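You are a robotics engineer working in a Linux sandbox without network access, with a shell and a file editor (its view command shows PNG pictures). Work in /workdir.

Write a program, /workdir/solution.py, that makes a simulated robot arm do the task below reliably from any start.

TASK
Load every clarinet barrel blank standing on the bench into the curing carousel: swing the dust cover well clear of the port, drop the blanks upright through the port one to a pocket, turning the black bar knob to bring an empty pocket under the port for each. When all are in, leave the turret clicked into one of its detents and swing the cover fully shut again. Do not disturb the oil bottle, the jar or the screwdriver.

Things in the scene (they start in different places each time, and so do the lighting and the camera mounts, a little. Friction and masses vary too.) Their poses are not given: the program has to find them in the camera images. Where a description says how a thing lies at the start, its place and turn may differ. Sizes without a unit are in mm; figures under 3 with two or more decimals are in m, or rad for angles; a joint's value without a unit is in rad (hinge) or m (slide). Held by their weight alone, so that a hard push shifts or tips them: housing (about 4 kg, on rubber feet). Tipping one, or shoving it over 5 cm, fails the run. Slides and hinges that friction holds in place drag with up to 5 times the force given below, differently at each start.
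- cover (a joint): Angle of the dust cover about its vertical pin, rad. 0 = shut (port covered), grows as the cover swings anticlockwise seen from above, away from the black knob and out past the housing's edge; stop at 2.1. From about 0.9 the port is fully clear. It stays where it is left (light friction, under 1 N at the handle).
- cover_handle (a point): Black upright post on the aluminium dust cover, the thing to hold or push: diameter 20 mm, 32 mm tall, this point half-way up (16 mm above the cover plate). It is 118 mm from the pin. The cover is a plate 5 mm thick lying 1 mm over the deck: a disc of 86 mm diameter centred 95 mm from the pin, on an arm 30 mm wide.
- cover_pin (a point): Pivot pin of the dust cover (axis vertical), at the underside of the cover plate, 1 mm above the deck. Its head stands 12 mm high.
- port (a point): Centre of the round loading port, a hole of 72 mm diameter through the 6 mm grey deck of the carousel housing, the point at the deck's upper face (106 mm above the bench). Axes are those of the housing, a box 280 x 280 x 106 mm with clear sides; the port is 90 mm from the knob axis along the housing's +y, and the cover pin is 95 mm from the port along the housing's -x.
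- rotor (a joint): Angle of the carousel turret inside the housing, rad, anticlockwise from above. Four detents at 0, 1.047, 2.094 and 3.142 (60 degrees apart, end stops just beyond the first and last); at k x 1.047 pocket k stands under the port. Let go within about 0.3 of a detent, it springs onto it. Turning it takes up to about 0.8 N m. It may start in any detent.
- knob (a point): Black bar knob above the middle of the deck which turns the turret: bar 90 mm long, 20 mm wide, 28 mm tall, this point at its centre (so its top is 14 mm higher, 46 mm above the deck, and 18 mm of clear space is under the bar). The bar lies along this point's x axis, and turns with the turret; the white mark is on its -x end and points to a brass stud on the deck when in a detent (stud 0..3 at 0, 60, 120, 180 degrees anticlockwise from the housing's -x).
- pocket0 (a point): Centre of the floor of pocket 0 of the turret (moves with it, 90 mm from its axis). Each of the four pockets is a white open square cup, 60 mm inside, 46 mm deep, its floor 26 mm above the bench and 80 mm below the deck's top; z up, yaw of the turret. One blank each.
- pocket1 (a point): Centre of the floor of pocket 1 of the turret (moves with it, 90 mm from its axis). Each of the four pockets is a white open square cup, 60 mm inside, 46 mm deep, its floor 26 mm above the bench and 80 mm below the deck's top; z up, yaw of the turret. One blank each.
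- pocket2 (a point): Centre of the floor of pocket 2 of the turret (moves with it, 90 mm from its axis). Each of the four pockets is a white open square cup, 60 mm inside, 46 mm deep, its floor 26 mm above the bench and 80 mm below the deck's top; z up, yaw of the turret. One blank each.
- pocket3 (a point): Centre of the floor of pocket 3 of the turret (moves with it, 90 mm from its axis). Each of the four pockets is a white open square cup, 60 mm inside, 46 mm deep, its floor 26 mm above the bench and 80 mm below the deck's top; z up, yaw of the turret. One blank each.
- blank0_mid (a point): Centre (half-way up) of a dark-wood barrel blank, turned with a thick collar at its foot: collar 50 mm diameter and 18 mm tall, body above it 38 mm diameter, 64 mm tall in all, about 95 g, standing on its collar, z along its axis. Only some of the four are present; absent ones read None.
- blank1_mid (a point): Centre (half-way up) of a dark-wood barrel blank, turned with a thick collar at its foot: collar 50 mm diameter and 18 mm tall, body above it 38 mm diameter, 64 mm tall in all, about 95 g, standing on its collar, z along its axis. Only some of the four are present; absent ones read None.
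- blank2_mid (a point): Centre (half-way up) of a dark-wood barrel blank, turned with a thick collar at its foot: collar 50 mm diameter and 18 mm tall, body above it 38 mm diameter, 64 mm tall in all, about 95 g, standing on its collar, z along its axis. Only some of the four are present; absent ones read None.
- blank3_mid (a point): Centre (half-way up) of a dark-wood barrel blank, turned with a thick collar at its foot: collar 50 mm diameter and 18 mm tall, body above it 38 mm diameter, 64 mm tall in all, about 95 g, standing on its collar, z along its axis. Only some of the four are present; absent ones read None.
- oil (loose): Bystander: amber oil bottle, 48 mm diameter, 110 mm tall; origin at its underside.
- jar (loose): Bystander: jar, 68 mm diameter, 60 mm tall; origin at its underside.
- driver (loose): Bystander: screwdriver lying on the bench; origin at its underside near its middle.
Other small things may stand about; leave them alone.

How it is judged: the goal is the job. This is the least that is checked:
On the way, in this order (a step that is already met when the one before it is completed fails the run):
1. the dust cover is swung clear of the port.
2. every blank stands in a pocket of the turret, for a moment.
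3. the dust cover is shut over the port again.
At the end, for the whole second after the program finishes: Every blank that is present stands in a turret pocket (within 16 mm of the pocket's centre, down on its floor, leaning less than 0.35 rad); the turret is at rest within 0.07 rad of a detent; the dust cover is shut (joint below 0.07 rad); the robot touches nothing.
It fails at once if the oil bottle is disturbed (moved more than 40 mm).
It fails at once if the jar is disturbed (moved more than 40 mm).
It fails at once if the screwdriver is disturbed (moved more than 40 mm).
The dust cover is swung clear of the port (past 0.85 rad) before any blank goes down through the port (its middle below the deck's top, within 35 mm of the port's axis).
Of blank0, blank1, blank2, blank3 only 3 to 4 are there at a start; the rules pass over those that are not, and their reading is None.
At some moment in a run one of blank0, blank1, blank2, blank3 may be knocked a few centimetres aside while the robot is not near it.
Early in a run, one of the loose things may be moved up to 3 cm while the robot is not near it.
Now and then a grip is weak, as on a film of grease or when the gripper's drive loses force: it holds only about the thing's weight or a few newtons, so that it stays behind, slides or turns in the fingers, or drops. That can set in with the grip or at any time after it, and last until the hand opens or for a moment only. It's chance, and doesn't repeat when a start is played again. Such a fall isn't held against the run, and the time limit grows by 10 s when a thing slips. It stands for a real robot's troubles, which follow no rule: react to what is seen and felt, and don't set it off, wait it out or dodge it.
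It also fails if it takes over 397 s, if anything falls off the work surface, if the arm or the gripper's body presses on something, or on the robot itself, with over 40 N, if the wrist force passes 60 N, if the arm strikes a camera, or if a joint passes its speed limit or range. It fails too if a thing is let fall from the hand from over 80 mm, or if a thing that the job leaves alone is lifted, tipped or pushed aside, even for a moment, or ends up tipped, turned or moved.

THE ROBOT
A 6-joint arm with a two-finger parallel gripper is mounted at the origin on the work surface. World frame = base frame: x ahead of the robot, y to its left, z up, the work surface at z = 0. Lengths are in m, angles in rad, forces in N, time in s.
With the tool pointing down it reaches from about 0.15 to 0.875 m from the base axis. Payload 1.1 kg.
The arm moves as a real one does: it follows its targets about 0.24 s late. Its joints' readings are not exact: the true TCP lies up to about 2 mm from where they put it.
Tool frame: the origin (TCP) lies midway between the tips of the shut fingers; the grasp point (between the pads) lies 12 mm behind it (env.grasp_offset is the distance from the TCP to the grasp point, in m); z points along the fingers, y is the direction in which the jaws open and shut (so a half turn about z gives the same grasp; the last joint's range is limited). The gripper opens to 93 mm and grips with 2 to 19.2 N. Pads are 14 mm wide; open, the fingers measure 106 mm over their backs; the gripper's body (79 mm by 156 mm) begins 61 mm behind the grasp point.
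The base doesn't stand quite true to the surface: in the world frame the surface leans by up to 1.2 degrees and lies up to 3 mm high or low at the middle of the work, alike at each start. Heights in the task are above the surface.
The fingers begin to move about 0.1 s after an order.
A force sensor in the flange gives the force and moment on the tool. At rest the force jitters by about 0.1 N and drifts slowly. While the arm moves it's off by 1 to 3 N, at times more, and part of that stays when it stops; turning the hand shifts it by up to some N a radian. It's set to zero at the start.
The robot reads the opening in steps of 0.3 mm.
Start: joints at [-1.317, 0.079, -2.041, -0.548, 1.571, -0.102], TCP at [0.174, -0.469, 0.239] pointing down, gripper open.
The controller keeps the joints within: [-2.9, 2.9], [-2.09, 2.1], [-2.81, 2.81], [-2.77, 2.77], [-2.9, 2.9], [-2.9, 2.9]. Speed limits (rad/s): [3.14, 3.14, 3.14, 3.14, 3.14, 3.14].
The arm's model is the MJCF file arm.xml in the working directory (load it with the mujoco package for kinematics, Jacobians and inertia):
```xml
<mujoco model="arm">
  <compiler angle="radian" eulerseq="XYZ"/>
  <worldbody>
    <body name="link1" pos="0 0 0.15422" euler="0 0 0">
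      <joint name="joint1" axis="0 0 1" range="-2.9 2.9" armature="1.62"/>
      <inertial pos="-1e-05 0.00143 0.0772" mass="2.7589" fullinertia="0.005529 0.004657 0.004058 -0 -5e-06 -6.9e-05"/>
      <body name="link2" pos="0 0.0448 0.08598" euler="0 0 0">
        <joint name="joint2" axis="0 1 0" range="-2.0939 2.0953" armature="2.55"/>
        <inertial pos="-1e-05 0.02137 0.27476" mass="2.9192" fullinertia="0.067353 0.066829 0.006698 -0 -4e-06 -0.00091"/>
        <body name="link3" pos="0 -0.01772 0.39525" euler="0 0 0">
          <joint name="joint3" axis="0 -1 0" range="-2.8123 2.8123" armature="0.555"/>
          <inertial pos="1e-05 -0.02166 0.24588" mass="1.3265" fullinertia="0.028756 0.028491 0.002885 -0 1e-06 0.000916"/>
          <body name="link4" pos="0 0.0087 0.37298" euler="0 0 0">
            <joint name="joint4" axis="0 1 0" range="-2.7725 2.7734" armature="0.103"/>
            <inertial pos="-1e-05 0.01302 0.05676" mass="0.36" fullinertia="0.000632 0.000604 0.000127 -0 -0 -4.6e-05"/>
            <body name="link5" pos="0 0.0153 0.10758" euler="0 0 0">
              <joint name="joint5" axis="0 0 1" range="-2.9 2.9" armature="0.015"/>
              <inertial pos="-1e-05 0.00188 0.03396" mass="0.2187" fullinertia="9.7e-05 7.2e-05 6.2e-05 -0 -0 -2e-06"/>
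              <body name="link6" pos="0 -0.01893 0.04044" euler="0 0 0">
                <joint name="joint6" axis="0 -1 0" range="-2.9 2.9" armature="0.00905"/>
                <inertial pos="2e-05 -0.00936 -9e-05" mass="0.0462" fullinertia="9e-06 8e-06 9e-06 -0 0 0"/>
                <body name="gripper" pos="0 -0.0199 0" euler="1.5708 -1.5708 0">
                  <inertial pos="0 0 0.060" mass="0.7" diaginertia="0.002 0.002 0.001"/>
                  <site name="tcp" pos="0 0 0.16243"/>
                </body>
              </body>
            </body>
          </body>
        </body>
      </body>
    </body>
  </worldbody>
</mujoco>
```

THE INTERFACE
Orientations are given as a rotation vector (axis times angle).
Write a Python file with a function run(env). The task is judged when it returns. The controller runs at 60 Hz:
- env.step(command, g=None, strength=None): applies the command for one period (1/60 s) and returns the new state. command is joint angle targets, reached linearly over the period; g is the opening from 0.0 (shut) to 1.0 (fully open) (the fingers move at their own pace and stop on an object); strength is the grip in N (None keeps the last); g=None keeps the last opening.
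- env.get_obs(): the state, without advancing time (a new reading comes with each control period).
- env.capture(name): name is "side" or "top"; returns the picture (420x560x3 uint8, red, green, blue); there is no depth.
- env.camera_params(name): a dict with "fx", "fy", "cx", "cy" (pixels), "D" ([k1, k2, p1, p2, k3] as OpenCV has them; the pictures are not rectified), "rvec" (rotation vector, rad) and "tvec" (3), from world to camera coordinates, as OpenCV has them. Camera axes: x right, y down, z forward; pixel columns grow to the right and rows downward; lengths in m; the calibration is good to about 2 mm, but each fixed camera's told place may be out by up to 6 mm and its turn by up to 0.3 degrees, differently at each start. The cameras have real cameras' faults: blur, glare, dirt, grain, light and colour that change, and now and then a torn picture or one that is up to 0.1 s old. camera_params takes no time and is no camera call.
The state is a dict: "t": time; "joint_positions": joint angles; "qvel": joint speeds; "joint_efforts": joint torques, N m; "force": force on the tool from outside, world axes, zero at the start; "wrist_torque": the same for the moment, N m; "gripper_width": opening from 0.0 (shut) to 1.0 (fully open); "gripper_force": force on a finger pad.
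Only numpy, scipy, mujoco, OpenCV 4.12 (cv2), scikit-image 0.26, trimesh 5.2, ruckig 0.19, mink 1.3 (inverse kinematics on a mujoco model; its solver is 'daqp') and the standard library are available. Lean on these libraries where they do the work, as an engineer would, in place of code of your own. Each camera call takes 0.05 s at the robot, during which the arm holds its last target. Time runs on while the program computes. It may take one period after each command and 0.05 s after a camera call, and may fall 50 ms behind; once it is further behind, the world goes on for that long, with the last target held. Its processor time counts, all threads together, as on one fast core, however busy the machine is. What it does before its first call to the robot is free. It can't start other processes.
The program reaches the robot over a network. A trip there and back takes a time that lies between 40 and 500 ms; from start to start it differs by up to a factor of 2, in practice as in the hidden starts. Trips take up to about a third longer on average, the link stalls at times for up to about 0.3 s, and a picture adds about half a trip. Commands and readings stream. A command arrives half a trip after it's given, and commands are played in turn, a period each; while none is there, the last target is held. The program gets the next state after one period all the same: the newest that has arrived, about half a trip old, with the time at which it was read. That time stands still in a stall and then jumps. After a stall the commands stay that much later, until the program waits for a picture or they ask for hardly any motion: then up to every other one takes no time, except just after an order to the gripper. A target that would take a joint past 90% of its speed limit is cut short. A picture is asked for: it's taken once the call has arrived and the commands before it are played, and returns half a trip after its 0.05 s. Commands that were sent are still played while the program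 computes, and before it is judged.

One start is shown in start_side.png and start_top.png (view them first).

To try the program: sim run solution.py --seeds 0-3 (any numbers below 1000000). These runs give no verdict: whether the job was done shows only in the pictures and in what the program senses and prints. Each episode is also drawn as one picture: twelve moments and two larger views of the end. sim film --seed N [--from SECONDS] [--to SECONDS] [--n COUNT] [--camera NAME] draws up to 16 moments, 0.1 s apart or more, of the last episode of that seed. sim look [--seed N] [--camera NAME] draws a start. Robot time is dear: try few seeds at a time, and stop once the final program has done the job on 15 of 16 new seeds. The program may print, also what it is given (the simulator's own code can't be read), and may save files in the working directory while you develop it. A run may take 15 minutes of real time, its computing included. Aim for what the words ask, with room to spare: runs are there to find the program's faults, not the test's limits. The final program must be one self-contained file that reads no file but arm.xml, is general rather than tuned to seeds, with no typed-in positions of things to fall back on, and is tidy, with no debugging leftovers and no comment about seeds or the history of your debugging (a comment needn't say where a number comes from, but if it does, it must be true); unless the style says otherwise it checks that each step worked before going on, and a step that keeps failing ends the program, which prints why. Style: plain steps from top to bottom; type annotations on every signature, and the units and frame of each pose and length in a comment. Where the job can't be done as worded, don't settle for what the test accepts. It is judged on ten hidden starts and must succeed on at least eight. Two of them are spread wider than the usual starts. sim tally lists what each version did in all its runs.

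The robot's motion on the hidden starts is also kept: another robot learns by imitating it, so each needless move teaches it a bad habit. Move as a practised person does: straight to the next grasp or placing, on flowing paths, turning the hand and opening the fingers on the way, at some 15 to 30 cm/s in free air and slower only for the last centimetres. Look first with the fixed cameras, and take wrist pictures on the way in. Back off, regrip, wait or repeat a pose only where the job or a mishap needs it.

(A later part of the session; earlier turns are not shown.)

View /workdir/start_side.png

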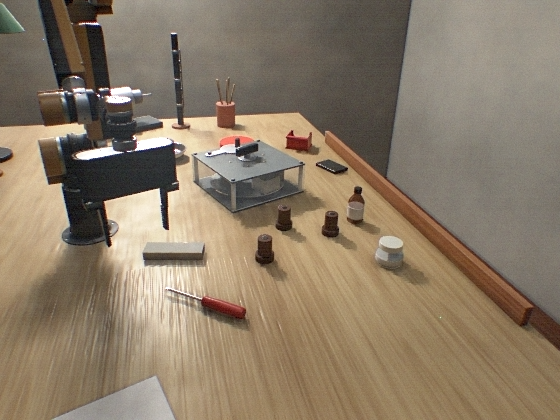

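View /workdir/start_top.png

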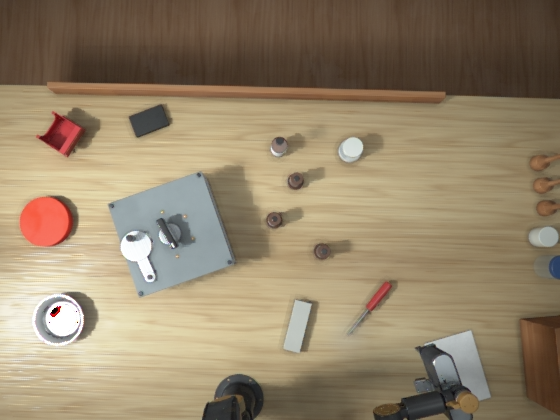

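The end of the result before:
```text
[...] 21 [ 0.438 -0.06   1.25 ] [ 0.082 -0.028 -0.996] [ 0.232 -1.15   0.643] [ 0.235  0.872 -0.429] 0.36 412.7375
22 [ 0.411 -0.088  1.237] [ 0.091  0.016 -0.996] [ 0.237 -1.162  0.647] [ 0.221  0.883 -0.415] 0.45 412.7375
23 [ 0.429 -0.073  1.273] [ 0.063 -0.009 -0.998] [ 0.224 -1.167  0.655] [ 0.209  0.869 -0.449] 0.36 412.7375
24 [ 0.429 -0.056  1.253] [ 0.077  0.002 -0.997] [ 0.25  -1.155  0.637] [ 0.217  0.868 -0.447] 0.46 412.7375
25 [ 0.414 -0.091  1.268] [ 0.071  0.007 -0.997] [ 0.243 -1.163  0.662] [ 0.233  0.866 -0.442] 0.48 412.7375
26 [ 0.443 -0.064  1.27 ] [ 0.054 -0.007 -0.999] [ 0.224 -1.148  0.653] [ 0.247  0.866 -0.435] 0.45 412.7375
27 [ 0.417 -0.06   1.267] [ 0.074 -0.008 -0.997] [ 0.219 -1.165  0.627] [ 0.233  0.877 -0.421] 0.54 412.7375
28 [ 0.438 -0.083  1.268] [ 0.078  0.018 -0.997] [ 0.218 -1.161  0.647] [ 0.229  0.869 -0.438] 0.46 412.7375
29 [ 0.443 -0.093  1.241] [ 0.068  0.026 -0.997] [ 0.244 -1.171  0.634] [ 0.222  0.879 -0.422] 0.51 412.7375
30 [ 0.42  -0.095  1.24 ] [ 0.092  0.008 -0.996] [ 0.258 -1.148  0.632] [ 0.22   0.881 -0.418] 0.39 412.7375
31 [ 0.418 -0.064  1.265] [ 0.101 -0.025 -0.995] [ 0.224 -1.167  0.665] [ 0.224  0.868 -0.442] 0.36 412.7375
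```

```bash
cd /workdir; cat > dev/common.py <<'E'
import pickle,cv2,numpy as np
def load(s): return pickle.load(open(f'/workdir/data/s{s}.pkl','rb'))
def proj(c,P):
    P=np.asarray(P,float); R=cv2.Rodrigues(c['rvec'])[0]; X=P@R.T+c['tvec']; u=X[...,:2]/X[...,2:]
    u=u*(1+c['D'][0]*(u**2).sum(-1,keepdims=True)); return u*[c['fx'],c['fy']]+[c['cx'],c['cy']]
def ortho(img,c,x0,x1,y0,y1,z,res):
    X,Y=np.meshgrid(np.arange(x1,x0,-res),np.arange(y1,y0,-res),indexing='ij')
    uv=proj(c,np.stack([X,Y,X*0+z],-1)).astype(np.float32)
    return cv2.remap(img,uv[...,0],uv[...,1],cv2.INTER_CUBIC)
def save(f,ims,n):
    ims=list(ims)
    while len(ims)%n: ims.append(ims[0]*0)
    cv2.imwrite(f,np.vstack([np.hstack(ims[i:i+n]) for i in range(0,len(ims),n)])[...,::-1])
E
cd dev; python -c "
from common import *
for k in range(2):
  save(f'/tmp/o{k}.png',[ortho(load(s)['img']['top'][0],load(s)['cam']['top'],.15,.78,-.45,.45,.09,.002) for s in range(16*k,16*k+16)],4)"
```

View /tmp/o0.png

View /tmp/o1.png

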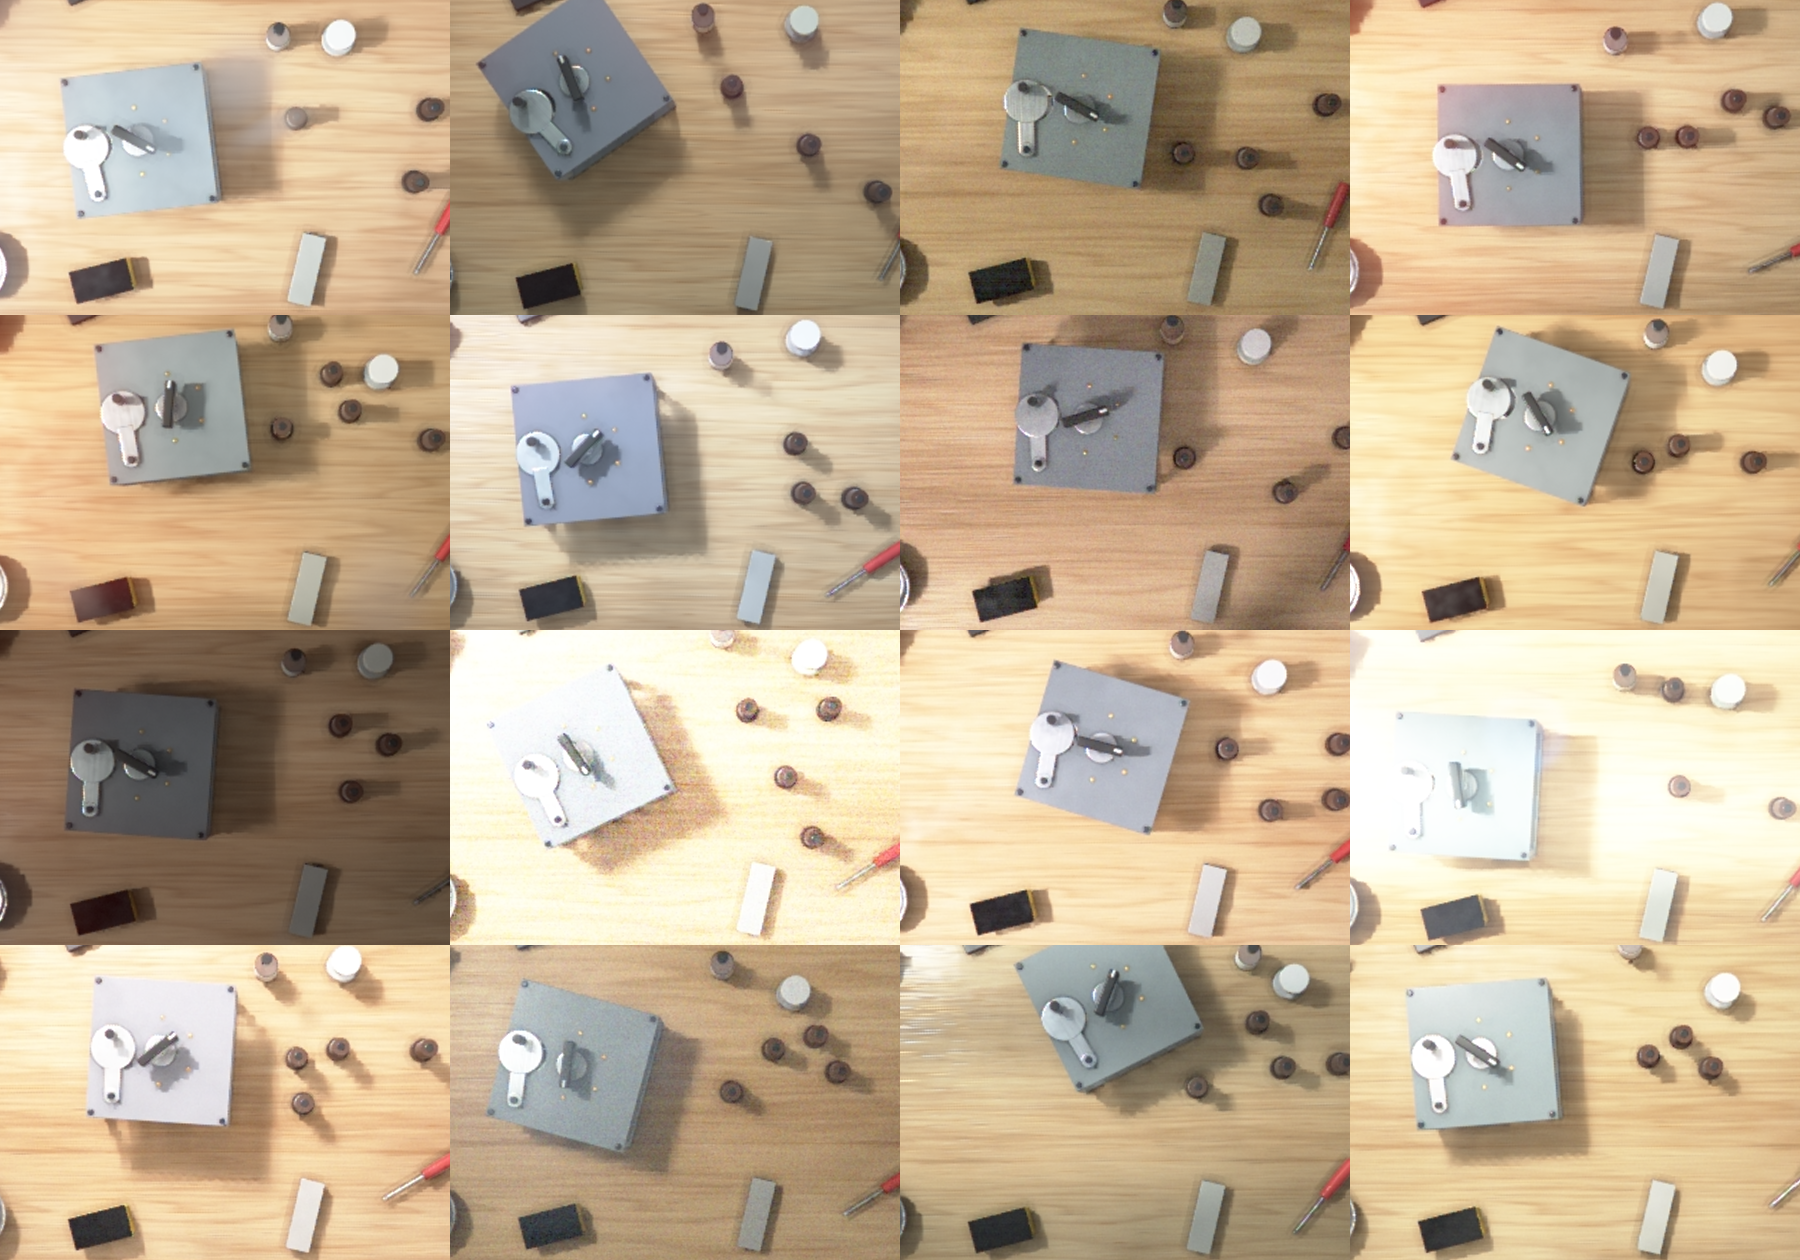

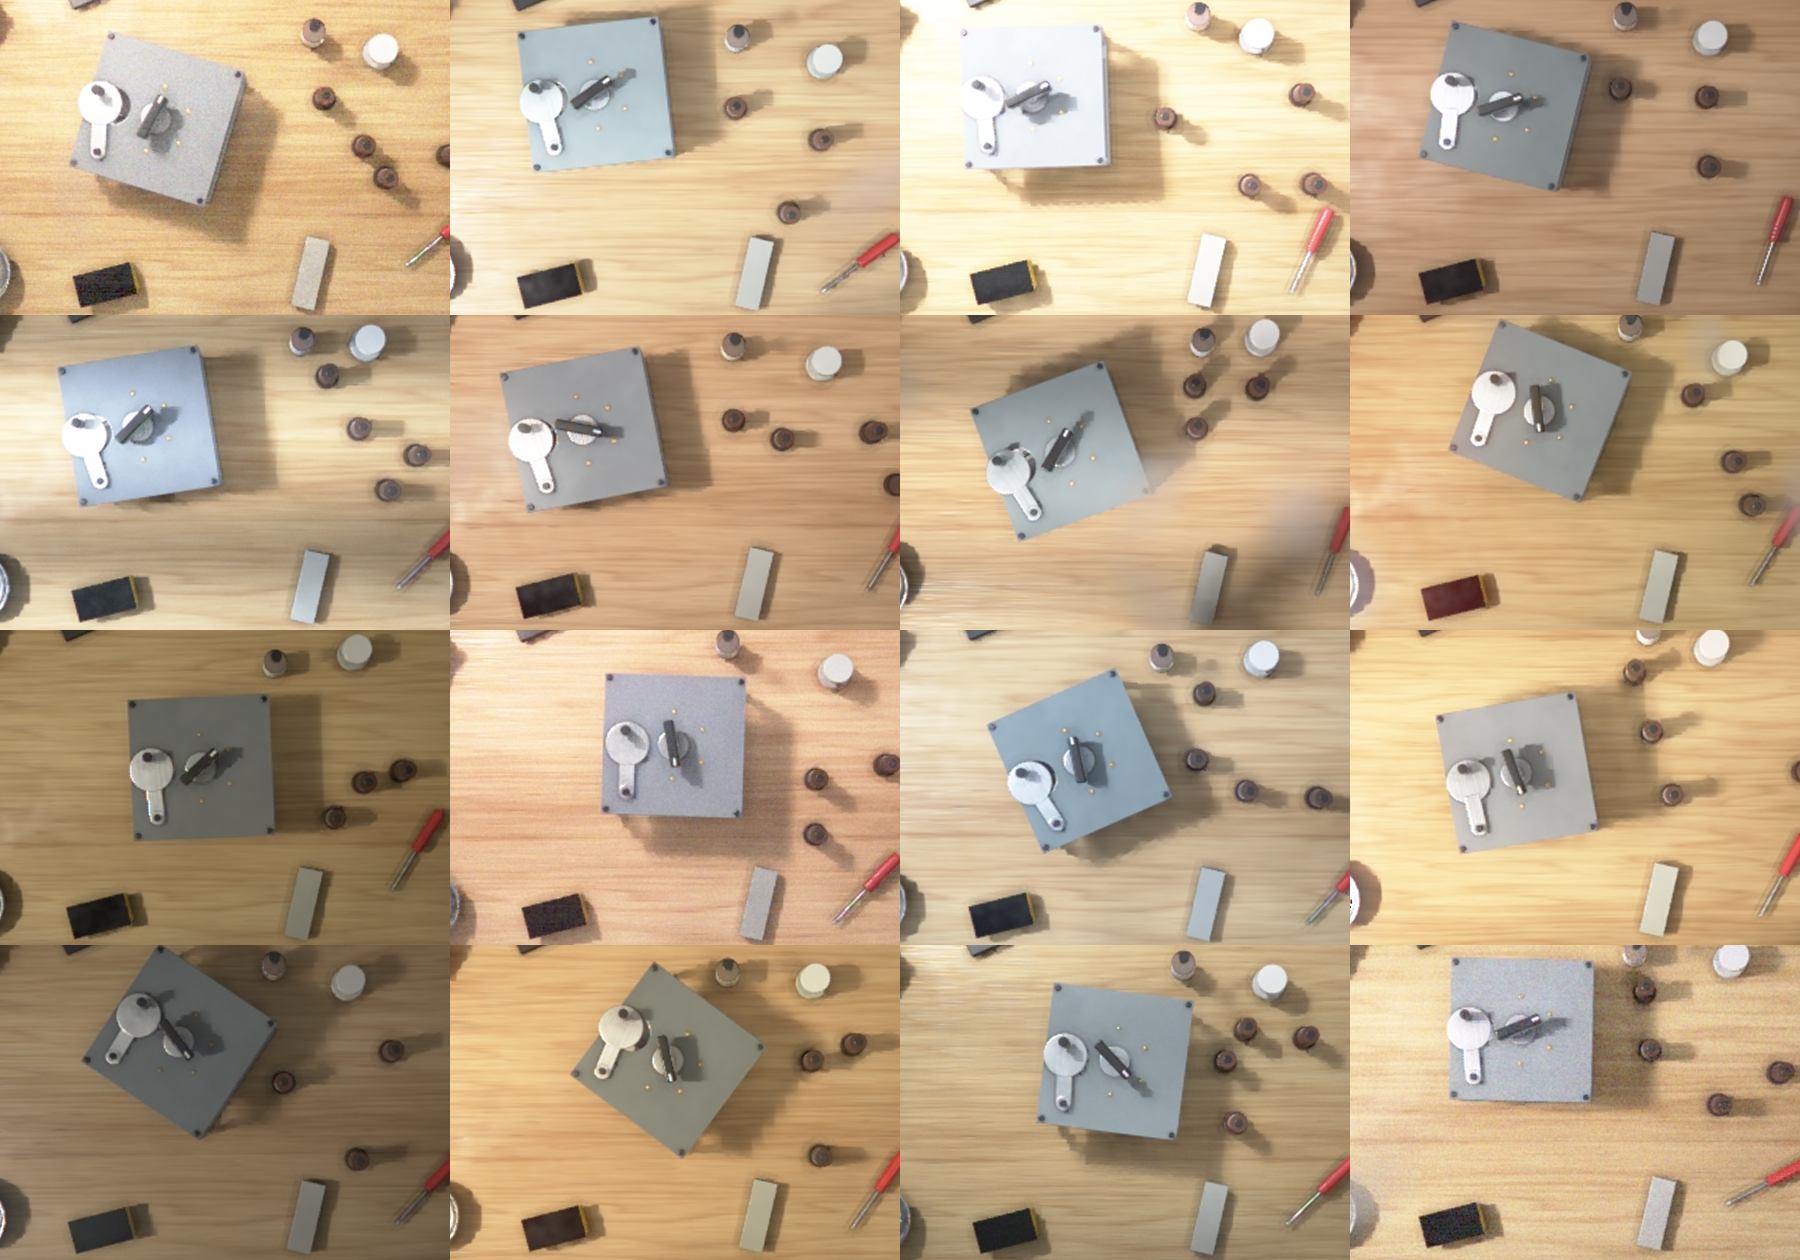

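```bash
cd /workdir; cat > dev/armlib.txt <<'E'
import numpy as np, pickle, mujoco
from scipy.spatial.transform import Rotation as Rot
M=mujoco.MjModel.from_xml_path('/workdir/arm.xml'); D=mujoco.MjData(M)
def fk(q):
    D.qpos[:]=q; mujoco.mj_kinematics(M,D); return D.site_xpos[0].copy(), D.site_xmat[0].reshape(3,3).copy()
def Rz(a): # jaw direction a
    y=np.array([np.cos(a),np.sin(a),0]); z=np.array([0,0,-1.]); return np.c_[np.cross(y,z),y,z]
def ik(p,a,q):
    q=q.copy(); J=np.zeros((6,6))
    for i in range(20):
        pp,R=fk(q); e=np.r_[p-pp,Rot.from_matrix(Rz(a)@R.T).as_rotvec()]
        if np.abs(e).max()<1e-6: break
        mujoco.mj_comPos(M,D); mujoco.mj_jacSite(M,D,J[:3],J[3:],0); q+=np.linalg.solve(J,e)
    return q
class A:
    def __init__(s,env):
        s.env=env; s.o=env.get_obs(); s.q=s.o['joint_positions'].copy(); s.p,R=fk(s.q); s.a=np.arctan2(R[1,1],R[0,1]); s.log=[]; s.pics=[]
    def step(s,g=None,st=None):
        s.q=ik(s.p,s.a,s.q); s.o=s.env.step(s.q,g,st); s.log.append((s.p.copy(),s.a,s.q.copy(),s.o))
    def move(s,p,a=None,v=.25,g=None,st=None):
        p0,a0=s.p.copy(),s.a; a=a0 if a is None else a; p=np.array(p,float)
        n=int(60*max(np.linalg.norm(p-p0)/v*1.5,abs(a-a0)*1.0,.3))
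        for i in range(1,n+1):
            u=i/n; u=u*u*(3-2*u); s.p=p0+(p-p0)*u; s.a=a0+(a-a0)*u; s.step(g,st)
    def wait(s,t,g=None,st=None):
        for i in range(int(t*60)): s.step(g,st)
    def snap(s):
        s.pics.append((s.env.capture('top'),s.env.capture('side'),s.env.get_obs()))
    def dump(s,f): pickle.dump({'log':s.log,'pics':s.pics,'cam':{c:s.env.camera_params(c) for c in('top','side')}},open(f,'wb'))
E
cat dev/armlib.txt - > dev/ex1.py <<'E'
def run(env):
    a=A(env); print(a.p,a.a)
    for x,y,z0 in [(.40,-.15,0),(.66,-.36,0),(.29,.03,0),(.45,.42,0),(.71,.15,0),(.58,.08,.106),(.41,.09,.106)]:
        a.move([a.p[0],a.p[1],.2],g=0); a.move([x,y,.2],a=0 if a.a<1.6 and a.a>-1.6 else np.sign(a.a)*np.pi,g=0); a.move([x,y,z0+.012],g=0); a.wait(.8)
        f0=a.o['force'][2]
        while a.o['force'][2]-f0<2 and a.p[2]>z0-.014:
            a.p[2]-=.004/60; a.step()
        pc=fk(a.o['joint_positions'])[0]; a.wait(.7)
        print(x,y,'contact',pc.round(4),'cmd',a.p[2].round(4),'now',fk(a.o['joint_positions'])[0].round(4),'F',(a.o['force'][2]-f0).round(1))
    a.move([a.p[0],a.p[1],.2])
    b=a.a
    for p,ang in [((.45,-.1,.2),b),((.45,-.1,.2),b+1.57),((.5,.26,.19),b),((.5,.26,.19),b+1.57)]:
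        a.move(p,ang,g=1); a.wait(.6); a.snap()
    a.dump('/workdir/data/ex1.pkl')
E
sim run dev/ex1.py --seeds 0
```

```text
seed 0: ran (78.23 s, 0.13 s of it while the program computed)
  peaks (forces smoothed over 0.04 s; joint_speed as a share of its limit): {'wrist_N': 37.26, 'joint_speed': 0.53}
  printed:
    [ 0.17414944 -0.46850378  0.23811392] -2.7857887816609326
    0.4 -0.15 contact [ 0.4    -0.15   -0.0047] cmd -0.0067 now [ 0.4002 -0.1501 -0.005 ] F 25.4
    0.66 -0.36 contact [ 6.599e-01 -3.602e-01 -2.000e-04] cmd -0.0023 now [ 6.601e-01 -3.603e-01 -4.000e-04] F 11.4
    0.29 0.03 contact [ 0.29    0.03   -0.0065] cmd -0.0091 now [ 0.2901  0.03   -0.0068] F 35.0
    0.45 0.42 contact [ 0.45    0.4201 -0.0034] cmd -0.0052 now [ 0.4501  0.4202 -0.0036] F 14.0
    0.71 0.15 contact [0.7139 0.1507 0.0189] cmd 0.0097 now [0.7146 0.1505 0.0152] F -13.5
    0.58 0.08 contact [0.5801 0.08   0.1049] cmd 0.103 now [0.5803 0.08   0.1046] F 11.4
    0.41 0.09 contact [0.41   0.09   0.1018] cmd 0.0999 now [0.4103 0.09   0.1015] F 21.1
seed 0 drawn, picture: /workdir/pics/film_33_0.png
1 run
```

```bash
cd /workdir/dev; python -c "
from common import *
d=pickle.load(open('../data/ex1.pkl','rb'))
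ims=[]
exec(open('armlib.txt').read())
for t,s,o in d['pics']:
  p=fk(o['joint_positions'])[0]
  for im,c in((t,'top'),(s,'side')):
    u,v=proj(d['cam'][c],p+[0,0,.08]).astype(int); im=cv2.copyMakeBorder(im,100,100,100,100,0)
    z=cv2.resize(im[v+25:v+175,u+25:u+175],None,fx=3,fy=3,interpolation=cv2.INTER_CUBIC)
    w=(proj(d['cam'][c],p)-[u-75,v-75]+.5)*3; cv2.circle(z,tuple(w.astype(int)),2,(0,255,0),-1); ims.append(z)
save('/tmp/z.png',ims,4)
"
```

View /tmp/z.png

View /workdir/pics/film_33_0.png

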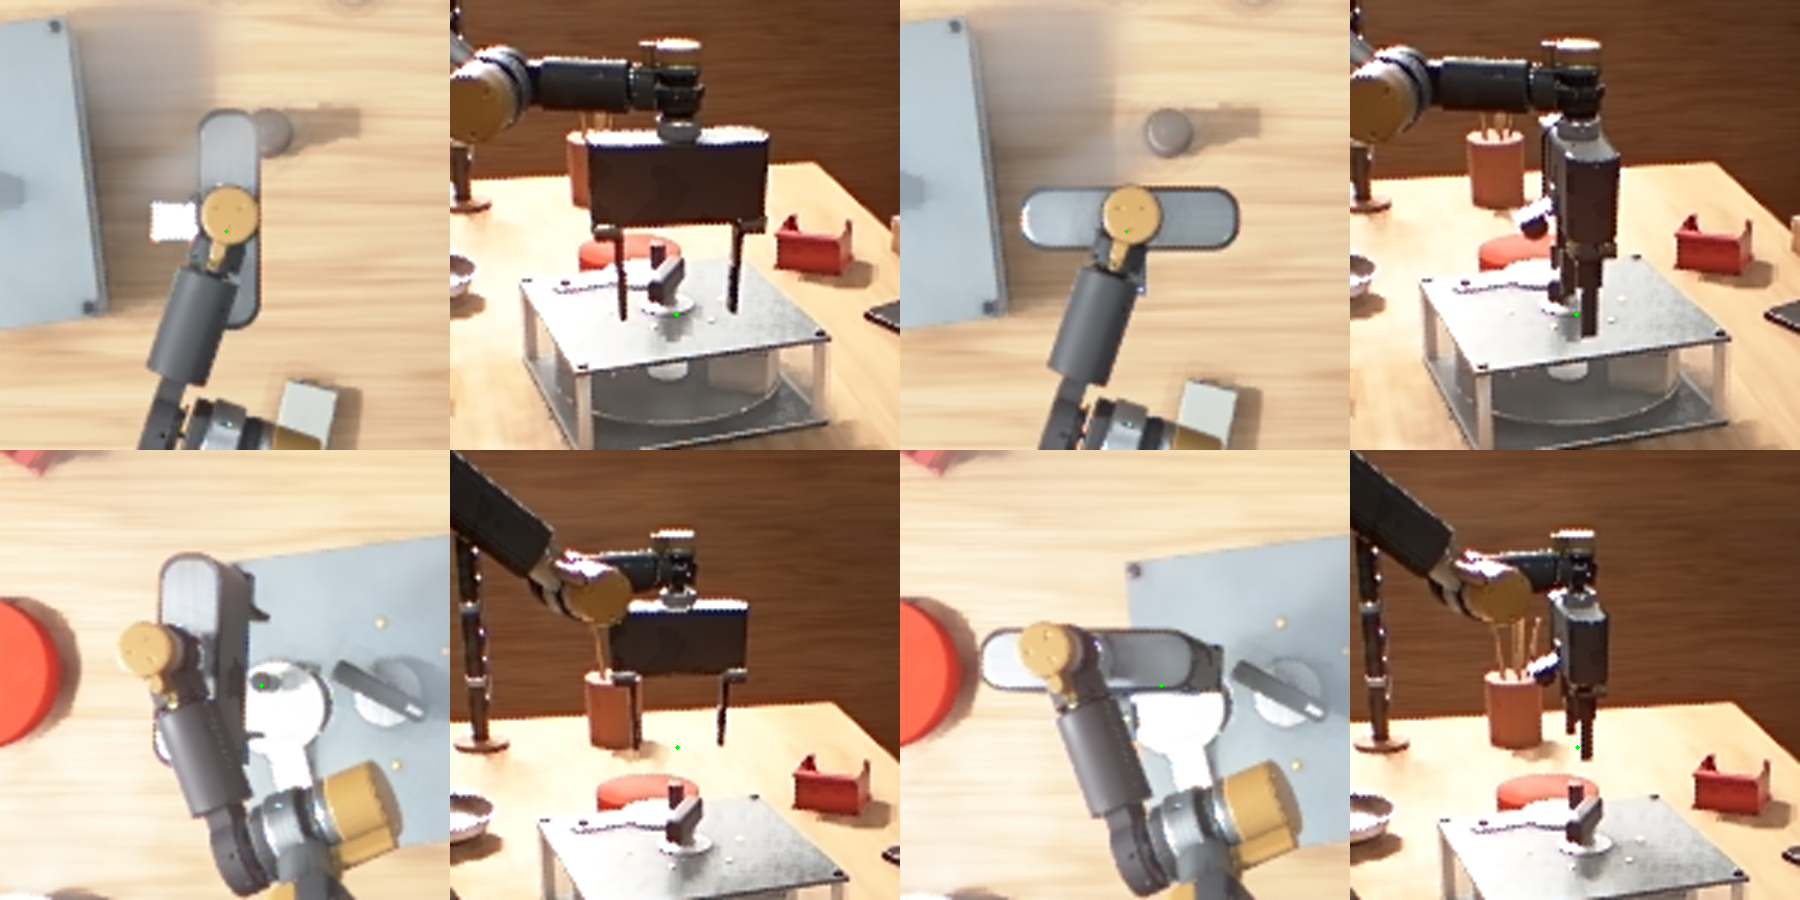

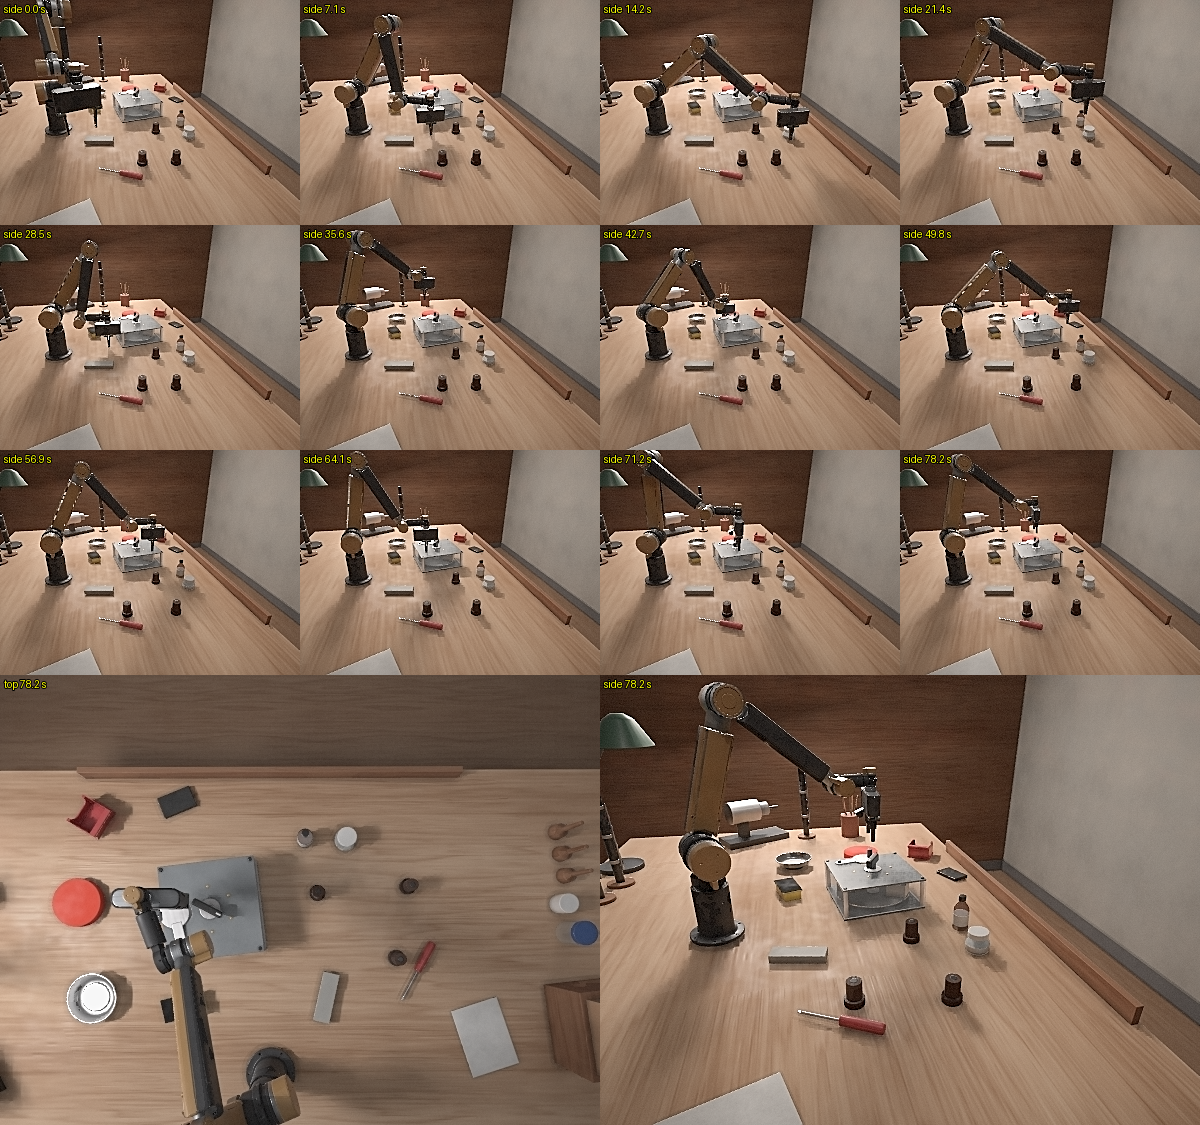

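```bash
cd /workdir/dev; python -c "import matplotlib" ; python - <<'E'
from common import *
exec(open('armlib.txt').read())
d=pickle.load(open('../data/ex1.pkl','rb')); L=d['log']
for i in list(range(0,140,6))+list(range(200,480,8)):
    p,a,q,o=L[i]; print(i,round(i/60,3),round(o['t'],3),p.round(4),fk(o['joint_positions'])[0].round(4),o['force'].round(1),o['wrist_torque'].round(2),round(o['gripper_width'],3),round(o['gripper_force'],1))
for t,s,o in d['pics']: print(fk(o['joint_positions'])[1].round(2)[:,0],o['joint_positions'].round(2))
E
```

```bash
cd /workdir/dev; python - <<'E'
from common import *
exec(open('armlib.txt').read())
d=pickle.load(open('../data/ex1.pkl','rb'))
ims=[]
for k in (0,1,2,3):
  t,s,o=d['pics'][k]; p=fk(o['joint_positions'])[0]
  ims.append(ortho(t,d['cam']['top'],p[0]-.1,p[0]+.1,p[1]-.1,p[1]+.1,p[2]+.15,.0005)[:400,:400])
for k in (0,1,2,3):
  t,s,o=d['pics'][k]; p=fk(o['joint_positions'])[0]
  Z,X=np.meshgrid(np.arange(400)*-.00075+.27,(np.arange(400)-200)*.00075,indexing='ij')
  uv=proj(d['cam']['side'],p+np.stack([X,X*0,Z],-1)).astype(np.float32); im=cv2.remap(s,uv[...,0],uv[...,1],cv2.INTER_CUBIC)
  im=(255*(im/255)**.6).astype(np.uint8)
  for z in range(0,270,50): im[int((270-z)/.75),::4]=(0,255,0)
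  im[::4,200]=(0,255,0); ims.append(im)
for s_ in (0,1,8,11):
  e=load(s_); p=fk(e['obs']['joint_positions'])[0]
  ims.append(ortho(e['img']['top'][0],e['cam']['top'],p[0]-.1,p[0]+.1,p[1]-.1,p[1]+.1,p[2]+.15,.0005)[:400,:400])
save('/tmp/z.png',ims,4)
E
```

View /tmp/z.png

```text
0 0.0 0.0 [ 0.1741 -0.4685  0.2378] [ 0.1741 -0.4685  0.2381] [0. 0. 0.] [-0. -0.  0.] 1.001 0.0
6 0.1 0.017 [ 0.1741 -0.4685  0.2253] [ 0.1741 -0.4685  0.2381] [0.1 0.1 0. ] [ 0.   -0.    0.01] 1.001 0.0
12 0.2 0.133 [ 0.1741 -0.4685  0.2072] [ 0.1742 -0.4685  0.2381] [-0.1 -0.1  0.1] [-0.02 -0.    0.01] 1.001 0.0
18 0.3 0.217 [ 0.1742 -0.4685  0.2   ] [ 0.1742 -0.4686  0.2382] [-0.2  0.3 -0.3] [ 0.01  0.   -0.  ] 0.988 0.0
24 0.4 0.317 [ 0.1758 -0.4662  0.2   ] [ 0.1745 -0.4699  0.2361] [-0.3 -0.   1.4] [-0.01 -0.   -0.01] 0.753 0.0
30 0.5 0.433 [ 0.1796 -0.4608  0.2   ] [ 0.1744 -0.4694  0.2228] [-0.3 -0.3  0.5] [ 0.    0.01 -0.  ] 0.394 0.0
36 0.6 0.533 [ 0.1855 -0.4525  0.2   ] [ 0.1742 -0.4688  0.2112] [-0.2  0.5 -0.9] [ 0.02 -0.   -0.01] 0.092 0.0
42 0.7 0.617 [ 0.1932 -0.4417  0.2   ] [ 0.1742 -0.4684  0.2057] [-0.3 -0.1 -0.1] [-0.02  0.    0.  ] 0.017 0.0
48 0.8 0.708 [ 0.2025 -0.4286  0.2   ] [ 0.1752 -0.4669  0.2028] [-0.9 -0.3  0.3] [-0.    0.02 -0.01] 0.007 0.0
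54 0.9 0.833 [ 0.2131 -0.4135  0.2   ] [ 0.1791 -0.4613  0.2   ] [-1.  -0.6  0.3] [-0.02  0.02  0.01] 0.007 0.0
60 1.0 0.925 [ 0.225  -0.3968  0.2   ] [ 0.1839 -0.4548  0.1997] [-0.4 -0.6 -0.7] [-0.02  0.   -0.01] 0.007 0.0
66 1.1 1.025 [ 0.2378 -0.3788  0.2   ] [ 0.1908 -0.4453  0.1999] [ 0.9  0.1 -0.2] [-0.01  0.01 -0.01] 0.007 0.0
72 1.2 1.133 [ 0.2513 -0.3597  0.2   ] [ 0.2001 -0.4325  0.2   ] [ 0.1  0.1 -0.3] [-0.02  0.02 -0.  ] 0.007 0.0
78 1.3 1.208 [ 0.2654 -0.3398  0.2   ] [ 0.2076 -0.4223  0.2   ] [ 0.5  0.2 -0.4] [-0.03 -0.    0.  ] 0.007 0.0
84 1.4 1.333 [ 0.2798 -0.3195  0.2   ] [ 0.2215 -0.4029  0.2   ] [-0.9 -0.2 -0.3] [-0.02  0.01 -0.  ] 0.007 0.0
90 1.5 1.425 [ 0.2943 -0.299   0.2   ] [ 0.2328 -0.3872  0.2001] [ 0.2 -0.5 -1.1] [-0.01 -0.   -0.01] 0.007 0.0
96 1.6 1.525 [ 0.3087 -0.2787  0.2   ] [ 0.246  -0.369   0.2001] [-0.4  0.   0.3] [-0.02 -0.01 -0.  ] 0.007 0.0
102 1.7 1.625 [ 0.3228 -0.2588  0.2   ] [ 0.2597 -0.3498  0.2002] [0.4 0.3 0.8] [-0.02 -0.   -0.  ] 0.007 0.0
108 1.8 1.708 [ 0.3364 -0.2397  0.2   ] [ 0.2715 -0.3334  0.2002] [ 0.9 -0.1 -0.2] [-0.01 -0.01  0.01] 0.007 0.0
114 1.9 1.817 [ 0.3492 -0.2217  0.2   ] [ 0.2871 -0.3118  0.2004] [ 0.4 -0.2 -0.7] [-0.03 -0.02  0.01] 0.007 0.0
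120 2.0 1.925 [ 0.361 -0.205  0.2  ] [ 0.3027 -0.29    0.2004] [ 1.7 -0.1 -0.2] [-0.01 -0.02  0.  ] 0.007 0.0
126 2.1 2.025 [ 0.3717 -0.1899  0.2   ] [ 0.3167 -0.2702  0.2004] [ 1.3 -0.1 -0.6] [-0.02 -0.02 -0.  ] 0.007 0.0
132 2.2 2.133 [ 0.381  -0.1768  0.2   ] [ 0.3314 -0.2493  0.2004] [ 0.6 -0.3  0.3] [-0.02 -0.03 -0.01] 0.007 0.0
138 2.3 2.225 [ 0.3886 -0.166   0.2   ] [ 0.3432 -0.2325  0.2004] [ 0.4 -0.8  0.3] [-0.02 -0.02 -0.01] 0.007 0.0
200 3.333 3.267 [ 0.4    -0.15    0.0671] [ 0.4013 -0.1512  0.1684] [ 1.8 -0.5  1.2] [-0.02 -0.05 -0.  ] 0.007 0.0
208 3.467 3.392 [ 0.4   -0.15   0.039] [ 0.4019 -0.1513  0.1432] [ 0.9 -0.8  0.8] [-0.01 -0.04 -0.  ] 0.007 0.0
216 3.6 3.517 [ 0.4    -0.15    0.0194] [ 0.4022 -0.1514  0.1142] [ 1.9 -0.1 -0.3] [-0.02 -0.04  0.01] 0.007 0.0
224 3.733 3.667 [ 0.4   -0.15   0.012] [ 0.4022 -0.1514  0.0786] [ 1.2 -0.6 -0. ] [-0.02 -0.05  0.01] 0.007 0.0
232 3.867 3.8 [ 0.4   -0.15   0.012] [ 0.4017 -0.1512  0.0502] [ 1.9 -0.9  0.4] [-0.02 -0.06 -0.01] 0.007 0.0
240 4.0 3.908 [ 0.4   -0.15   0.012] [ 0.4011 -0.1508  0.0322] [ 2.  -0.3 -0.6] [-0.02 -0.04  0.  ] 0.007 0.0
248 4.133 4.067 [ 0.4   -0.15   0.012] [ 0.4003 -0.1504  0.0178] [ 1.5 -0.4  0.6] [-0.01 -0.05  0.  ] 0.007 0.0
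256 4.267 4.183 [ 0.4   -0.15   0.012] [ 0.4004 -0.1504  0.0146] [ 1.6 -0.7  0. ] [-0.01 -0.04 -0.  ] 0.007 0.0
264 4.4 4.308 [ 0.4   -0.15   0.012] [ 0.4004 -0.1503  0.0133] [ 1.8 -0.5 -0.2] [-0.01 -0.06 -0.01] 0.007 0.0
272 4.533 4.467 [ 0.4   -0.15   0.012] [ 0.4003 -0.1501  0.0126] [ 1.5 -0.5 -0.2] [-0.03 -0.05  0.01] 0.007 0.0
280 4.667 4.6 [ 0.4    -0.15    0.0115] [ 0.4002 -0.1501  0.0123] [ 1.7 -0.5  0.1] [-0.03 -0.05  0.02] 0.007 0.0
288 4.8 4.733 [ 0.4    -0.15    0.0109] [ 0.4001 -0.15    0.0122] [ 1.6 -0.7  0.2] [-0.01 -0.05 -0.  ] 0.007 0.0
296 4.933 4.858 [ 0.4    -0.15    0.0104] [ 0.4001 -0.15    0.0119] [ 1.5 -0.7  0.1] [-0.02 -0.05  0.  ] 0.007 0.0
304 5.067 5.0 [ 0.4    -0.15    0.0099] [ 0.4    -0.15    0.0115] [ 1.4 -0.6  0.2] [-0.02 -0.05  0.  ] 0.007 0.0
312 5.2 5.108 [ 0.4    -0.15    0.0093] [ 0.3999 -0.1499  0.0111] [ 1.3 -0.7  0.3] [-0.02 -0.04  0.  ] 0.007 0.0
320 5.333 5.258 [ 0.4    -0.15    0.0088] [ 0.3998 -0.1499  0.0105] [ 1.5 -0.8  0.4] [-0.02 -0.05 -0.  ] 0.007 0.0
328 5.467 5.4 [ 0.4    -0.15    0.0083] [ 0.3997 -0.1499  0.0099] [ 1.4 -0.4  0. ] [-0.02 -0.05  0.01] 0.007 0.0
336 5.6 5.542 [ 0.4    -0.15    0.0077] [ 0.3997 -0.1498  0.0093] [ 1.6 -0.8  0.1] [-0.02 -0.06 -0.  ] 0.007 0.0
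344 5.733 5.667 [ 0.4    -0.15    0.0072] [ 0.3996 -0.1498  0.0088] [ 1.6 -0.6  0.5] [-0.02 -0.06 -0.01] 0.007 0.0
352 5.867 5.8 [ 0.4    -0.15    0.0067] [ 0.3995 -0.1497  0.0082] [ 1.5 -0.5  0.1] [-0.02 -0.05 -0.01] 0.007 0.0
360 6.0 5.933 [ 0.4    -0.15    0.0061] [ 0.3998 -0.1499  0.0078] [ 1.7 -0.4  0.2] [-0.02 -0.06  0.01] 0.007 0.0
368 6.133 6.067 [ 0.4    -0.15    0.0056] [ 0.3999 -0.1499  0.0073] [ 1.6 -0.4  0.4] [-0.01 -0.04 -0.01] 0.007 0.0
376 6.267 6.158 [ 0.4    -0.15    0.0051] [ 0.3999 -0.15    0.0069] [ 1.5 -0.3  0.2] [-0.02 -0.05 -0.  ] 0.007 0.0
384 6.4 6.325 [ 0.4    -0.15    0.0045] [ 0.4    -0.15    0.0063] [ 1.5 -0.6  0.3] [ 0.   -0.05  0.02] 0.007 0.0
392 6.533 6.458 [ 0.4   -0.15   0.004] [ 0.4    -0.15    0.0058] [ 1.6 -0.5  0.1] [-0.01 -0.05 -0.01] 0.007 0.0
400 6.667 6.6 [ 0.4    -0.15    0.0035] [ 0.4    -0.15    0.0052] [ 1.5 -0.5  0.3] [-0.02 -0.05  0.  ] 0.007 0.0
408 6.8 6.725 [ 0.4    -0.15    0.0029] [ 0.4    -0.15    0.0047] [ 1.8 -0.4  0.4] [-0.01 -0.05  0.  ] 0.007 0.0
416 6.933 6.867 [ 0.4    -0.15    0.0024] [ 0.4    -0.15    0.0041] [ 1.4 -0.2  0.2] [-0.01 -0.04 -0.  ] 0.007 0.0
424 7.067 7.0 [ 0.4    -0.15    0.0019] [ 0.4    -0.15    0.0036] [ 1.3 -0.1  0.3] [-0.   -0.04 -0.  ] 0.007 0.0
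432 7.2 7.108 [ 0.4    -0.15    0.0013] [ 0.4    -0.15    0.0032] [ 1.2 -0.1  0.2] [-0.01 -0.04 -0.01] 0.007 0.0
440 7.333 7.25 [ 0.4    -0.15    0.0008] [ 0.4    -0.15    0.0026] [ 1.4 -0.3  0. ] [-0.01 -0.05  0.  ] 0.007 0.0
448 7.467 7.392 [ 4.0e-01 -1.5e-01  3.0e-04] [ 0.4   -0.15   0.002] [ 1.5 -0.4  0.4] [-0.01 -0.04 -0.  ] 0.007 0.0
456 7.6 7.525 [ 4.0e-01 -1.5e-01 -3.0e-04] [ 0.4    -0.15    0.0015] [ 1.7 -0.4  0.2] [-0.02 -0.06  0.  ] 0.007 0.0
464 7.733 7.667 [ 0.4    -0.15   -0.0008] [ 0.4    -0.15    0.0009] [ 1.7 -0.3 -0.1] [-0.   -0.06  0.01] 0.007 0.0
472 7.867 7.783 [ 0.4    -0.15   -0.0013] [ 0.4    -0.15    0.0005] [ 1.9 -0.1 -0.1] [-0.01 -0.05  0.01] 0.007 0.0
[ 0. -1. -0.] [-0.33  0.05 -2.2  -0.68  1.57  1.24]
[ 1. -0. -0.] [-0.33  0.05 -2.2  -0.68  1.57 -0.33]
[-0. -1.  0.] [ 0.39  0.3  -1.92 -0.65  1.57  1.96]
[ 1. -0. -0.] [ 0.39  0.3  -1.92 -0.65  1.57  0.39]
Traceback (most recent call last):
  File "<string>", line 1, in <module>
    import matplotlib
ModuleNotFoundError: No module named 'matplotlib'
```

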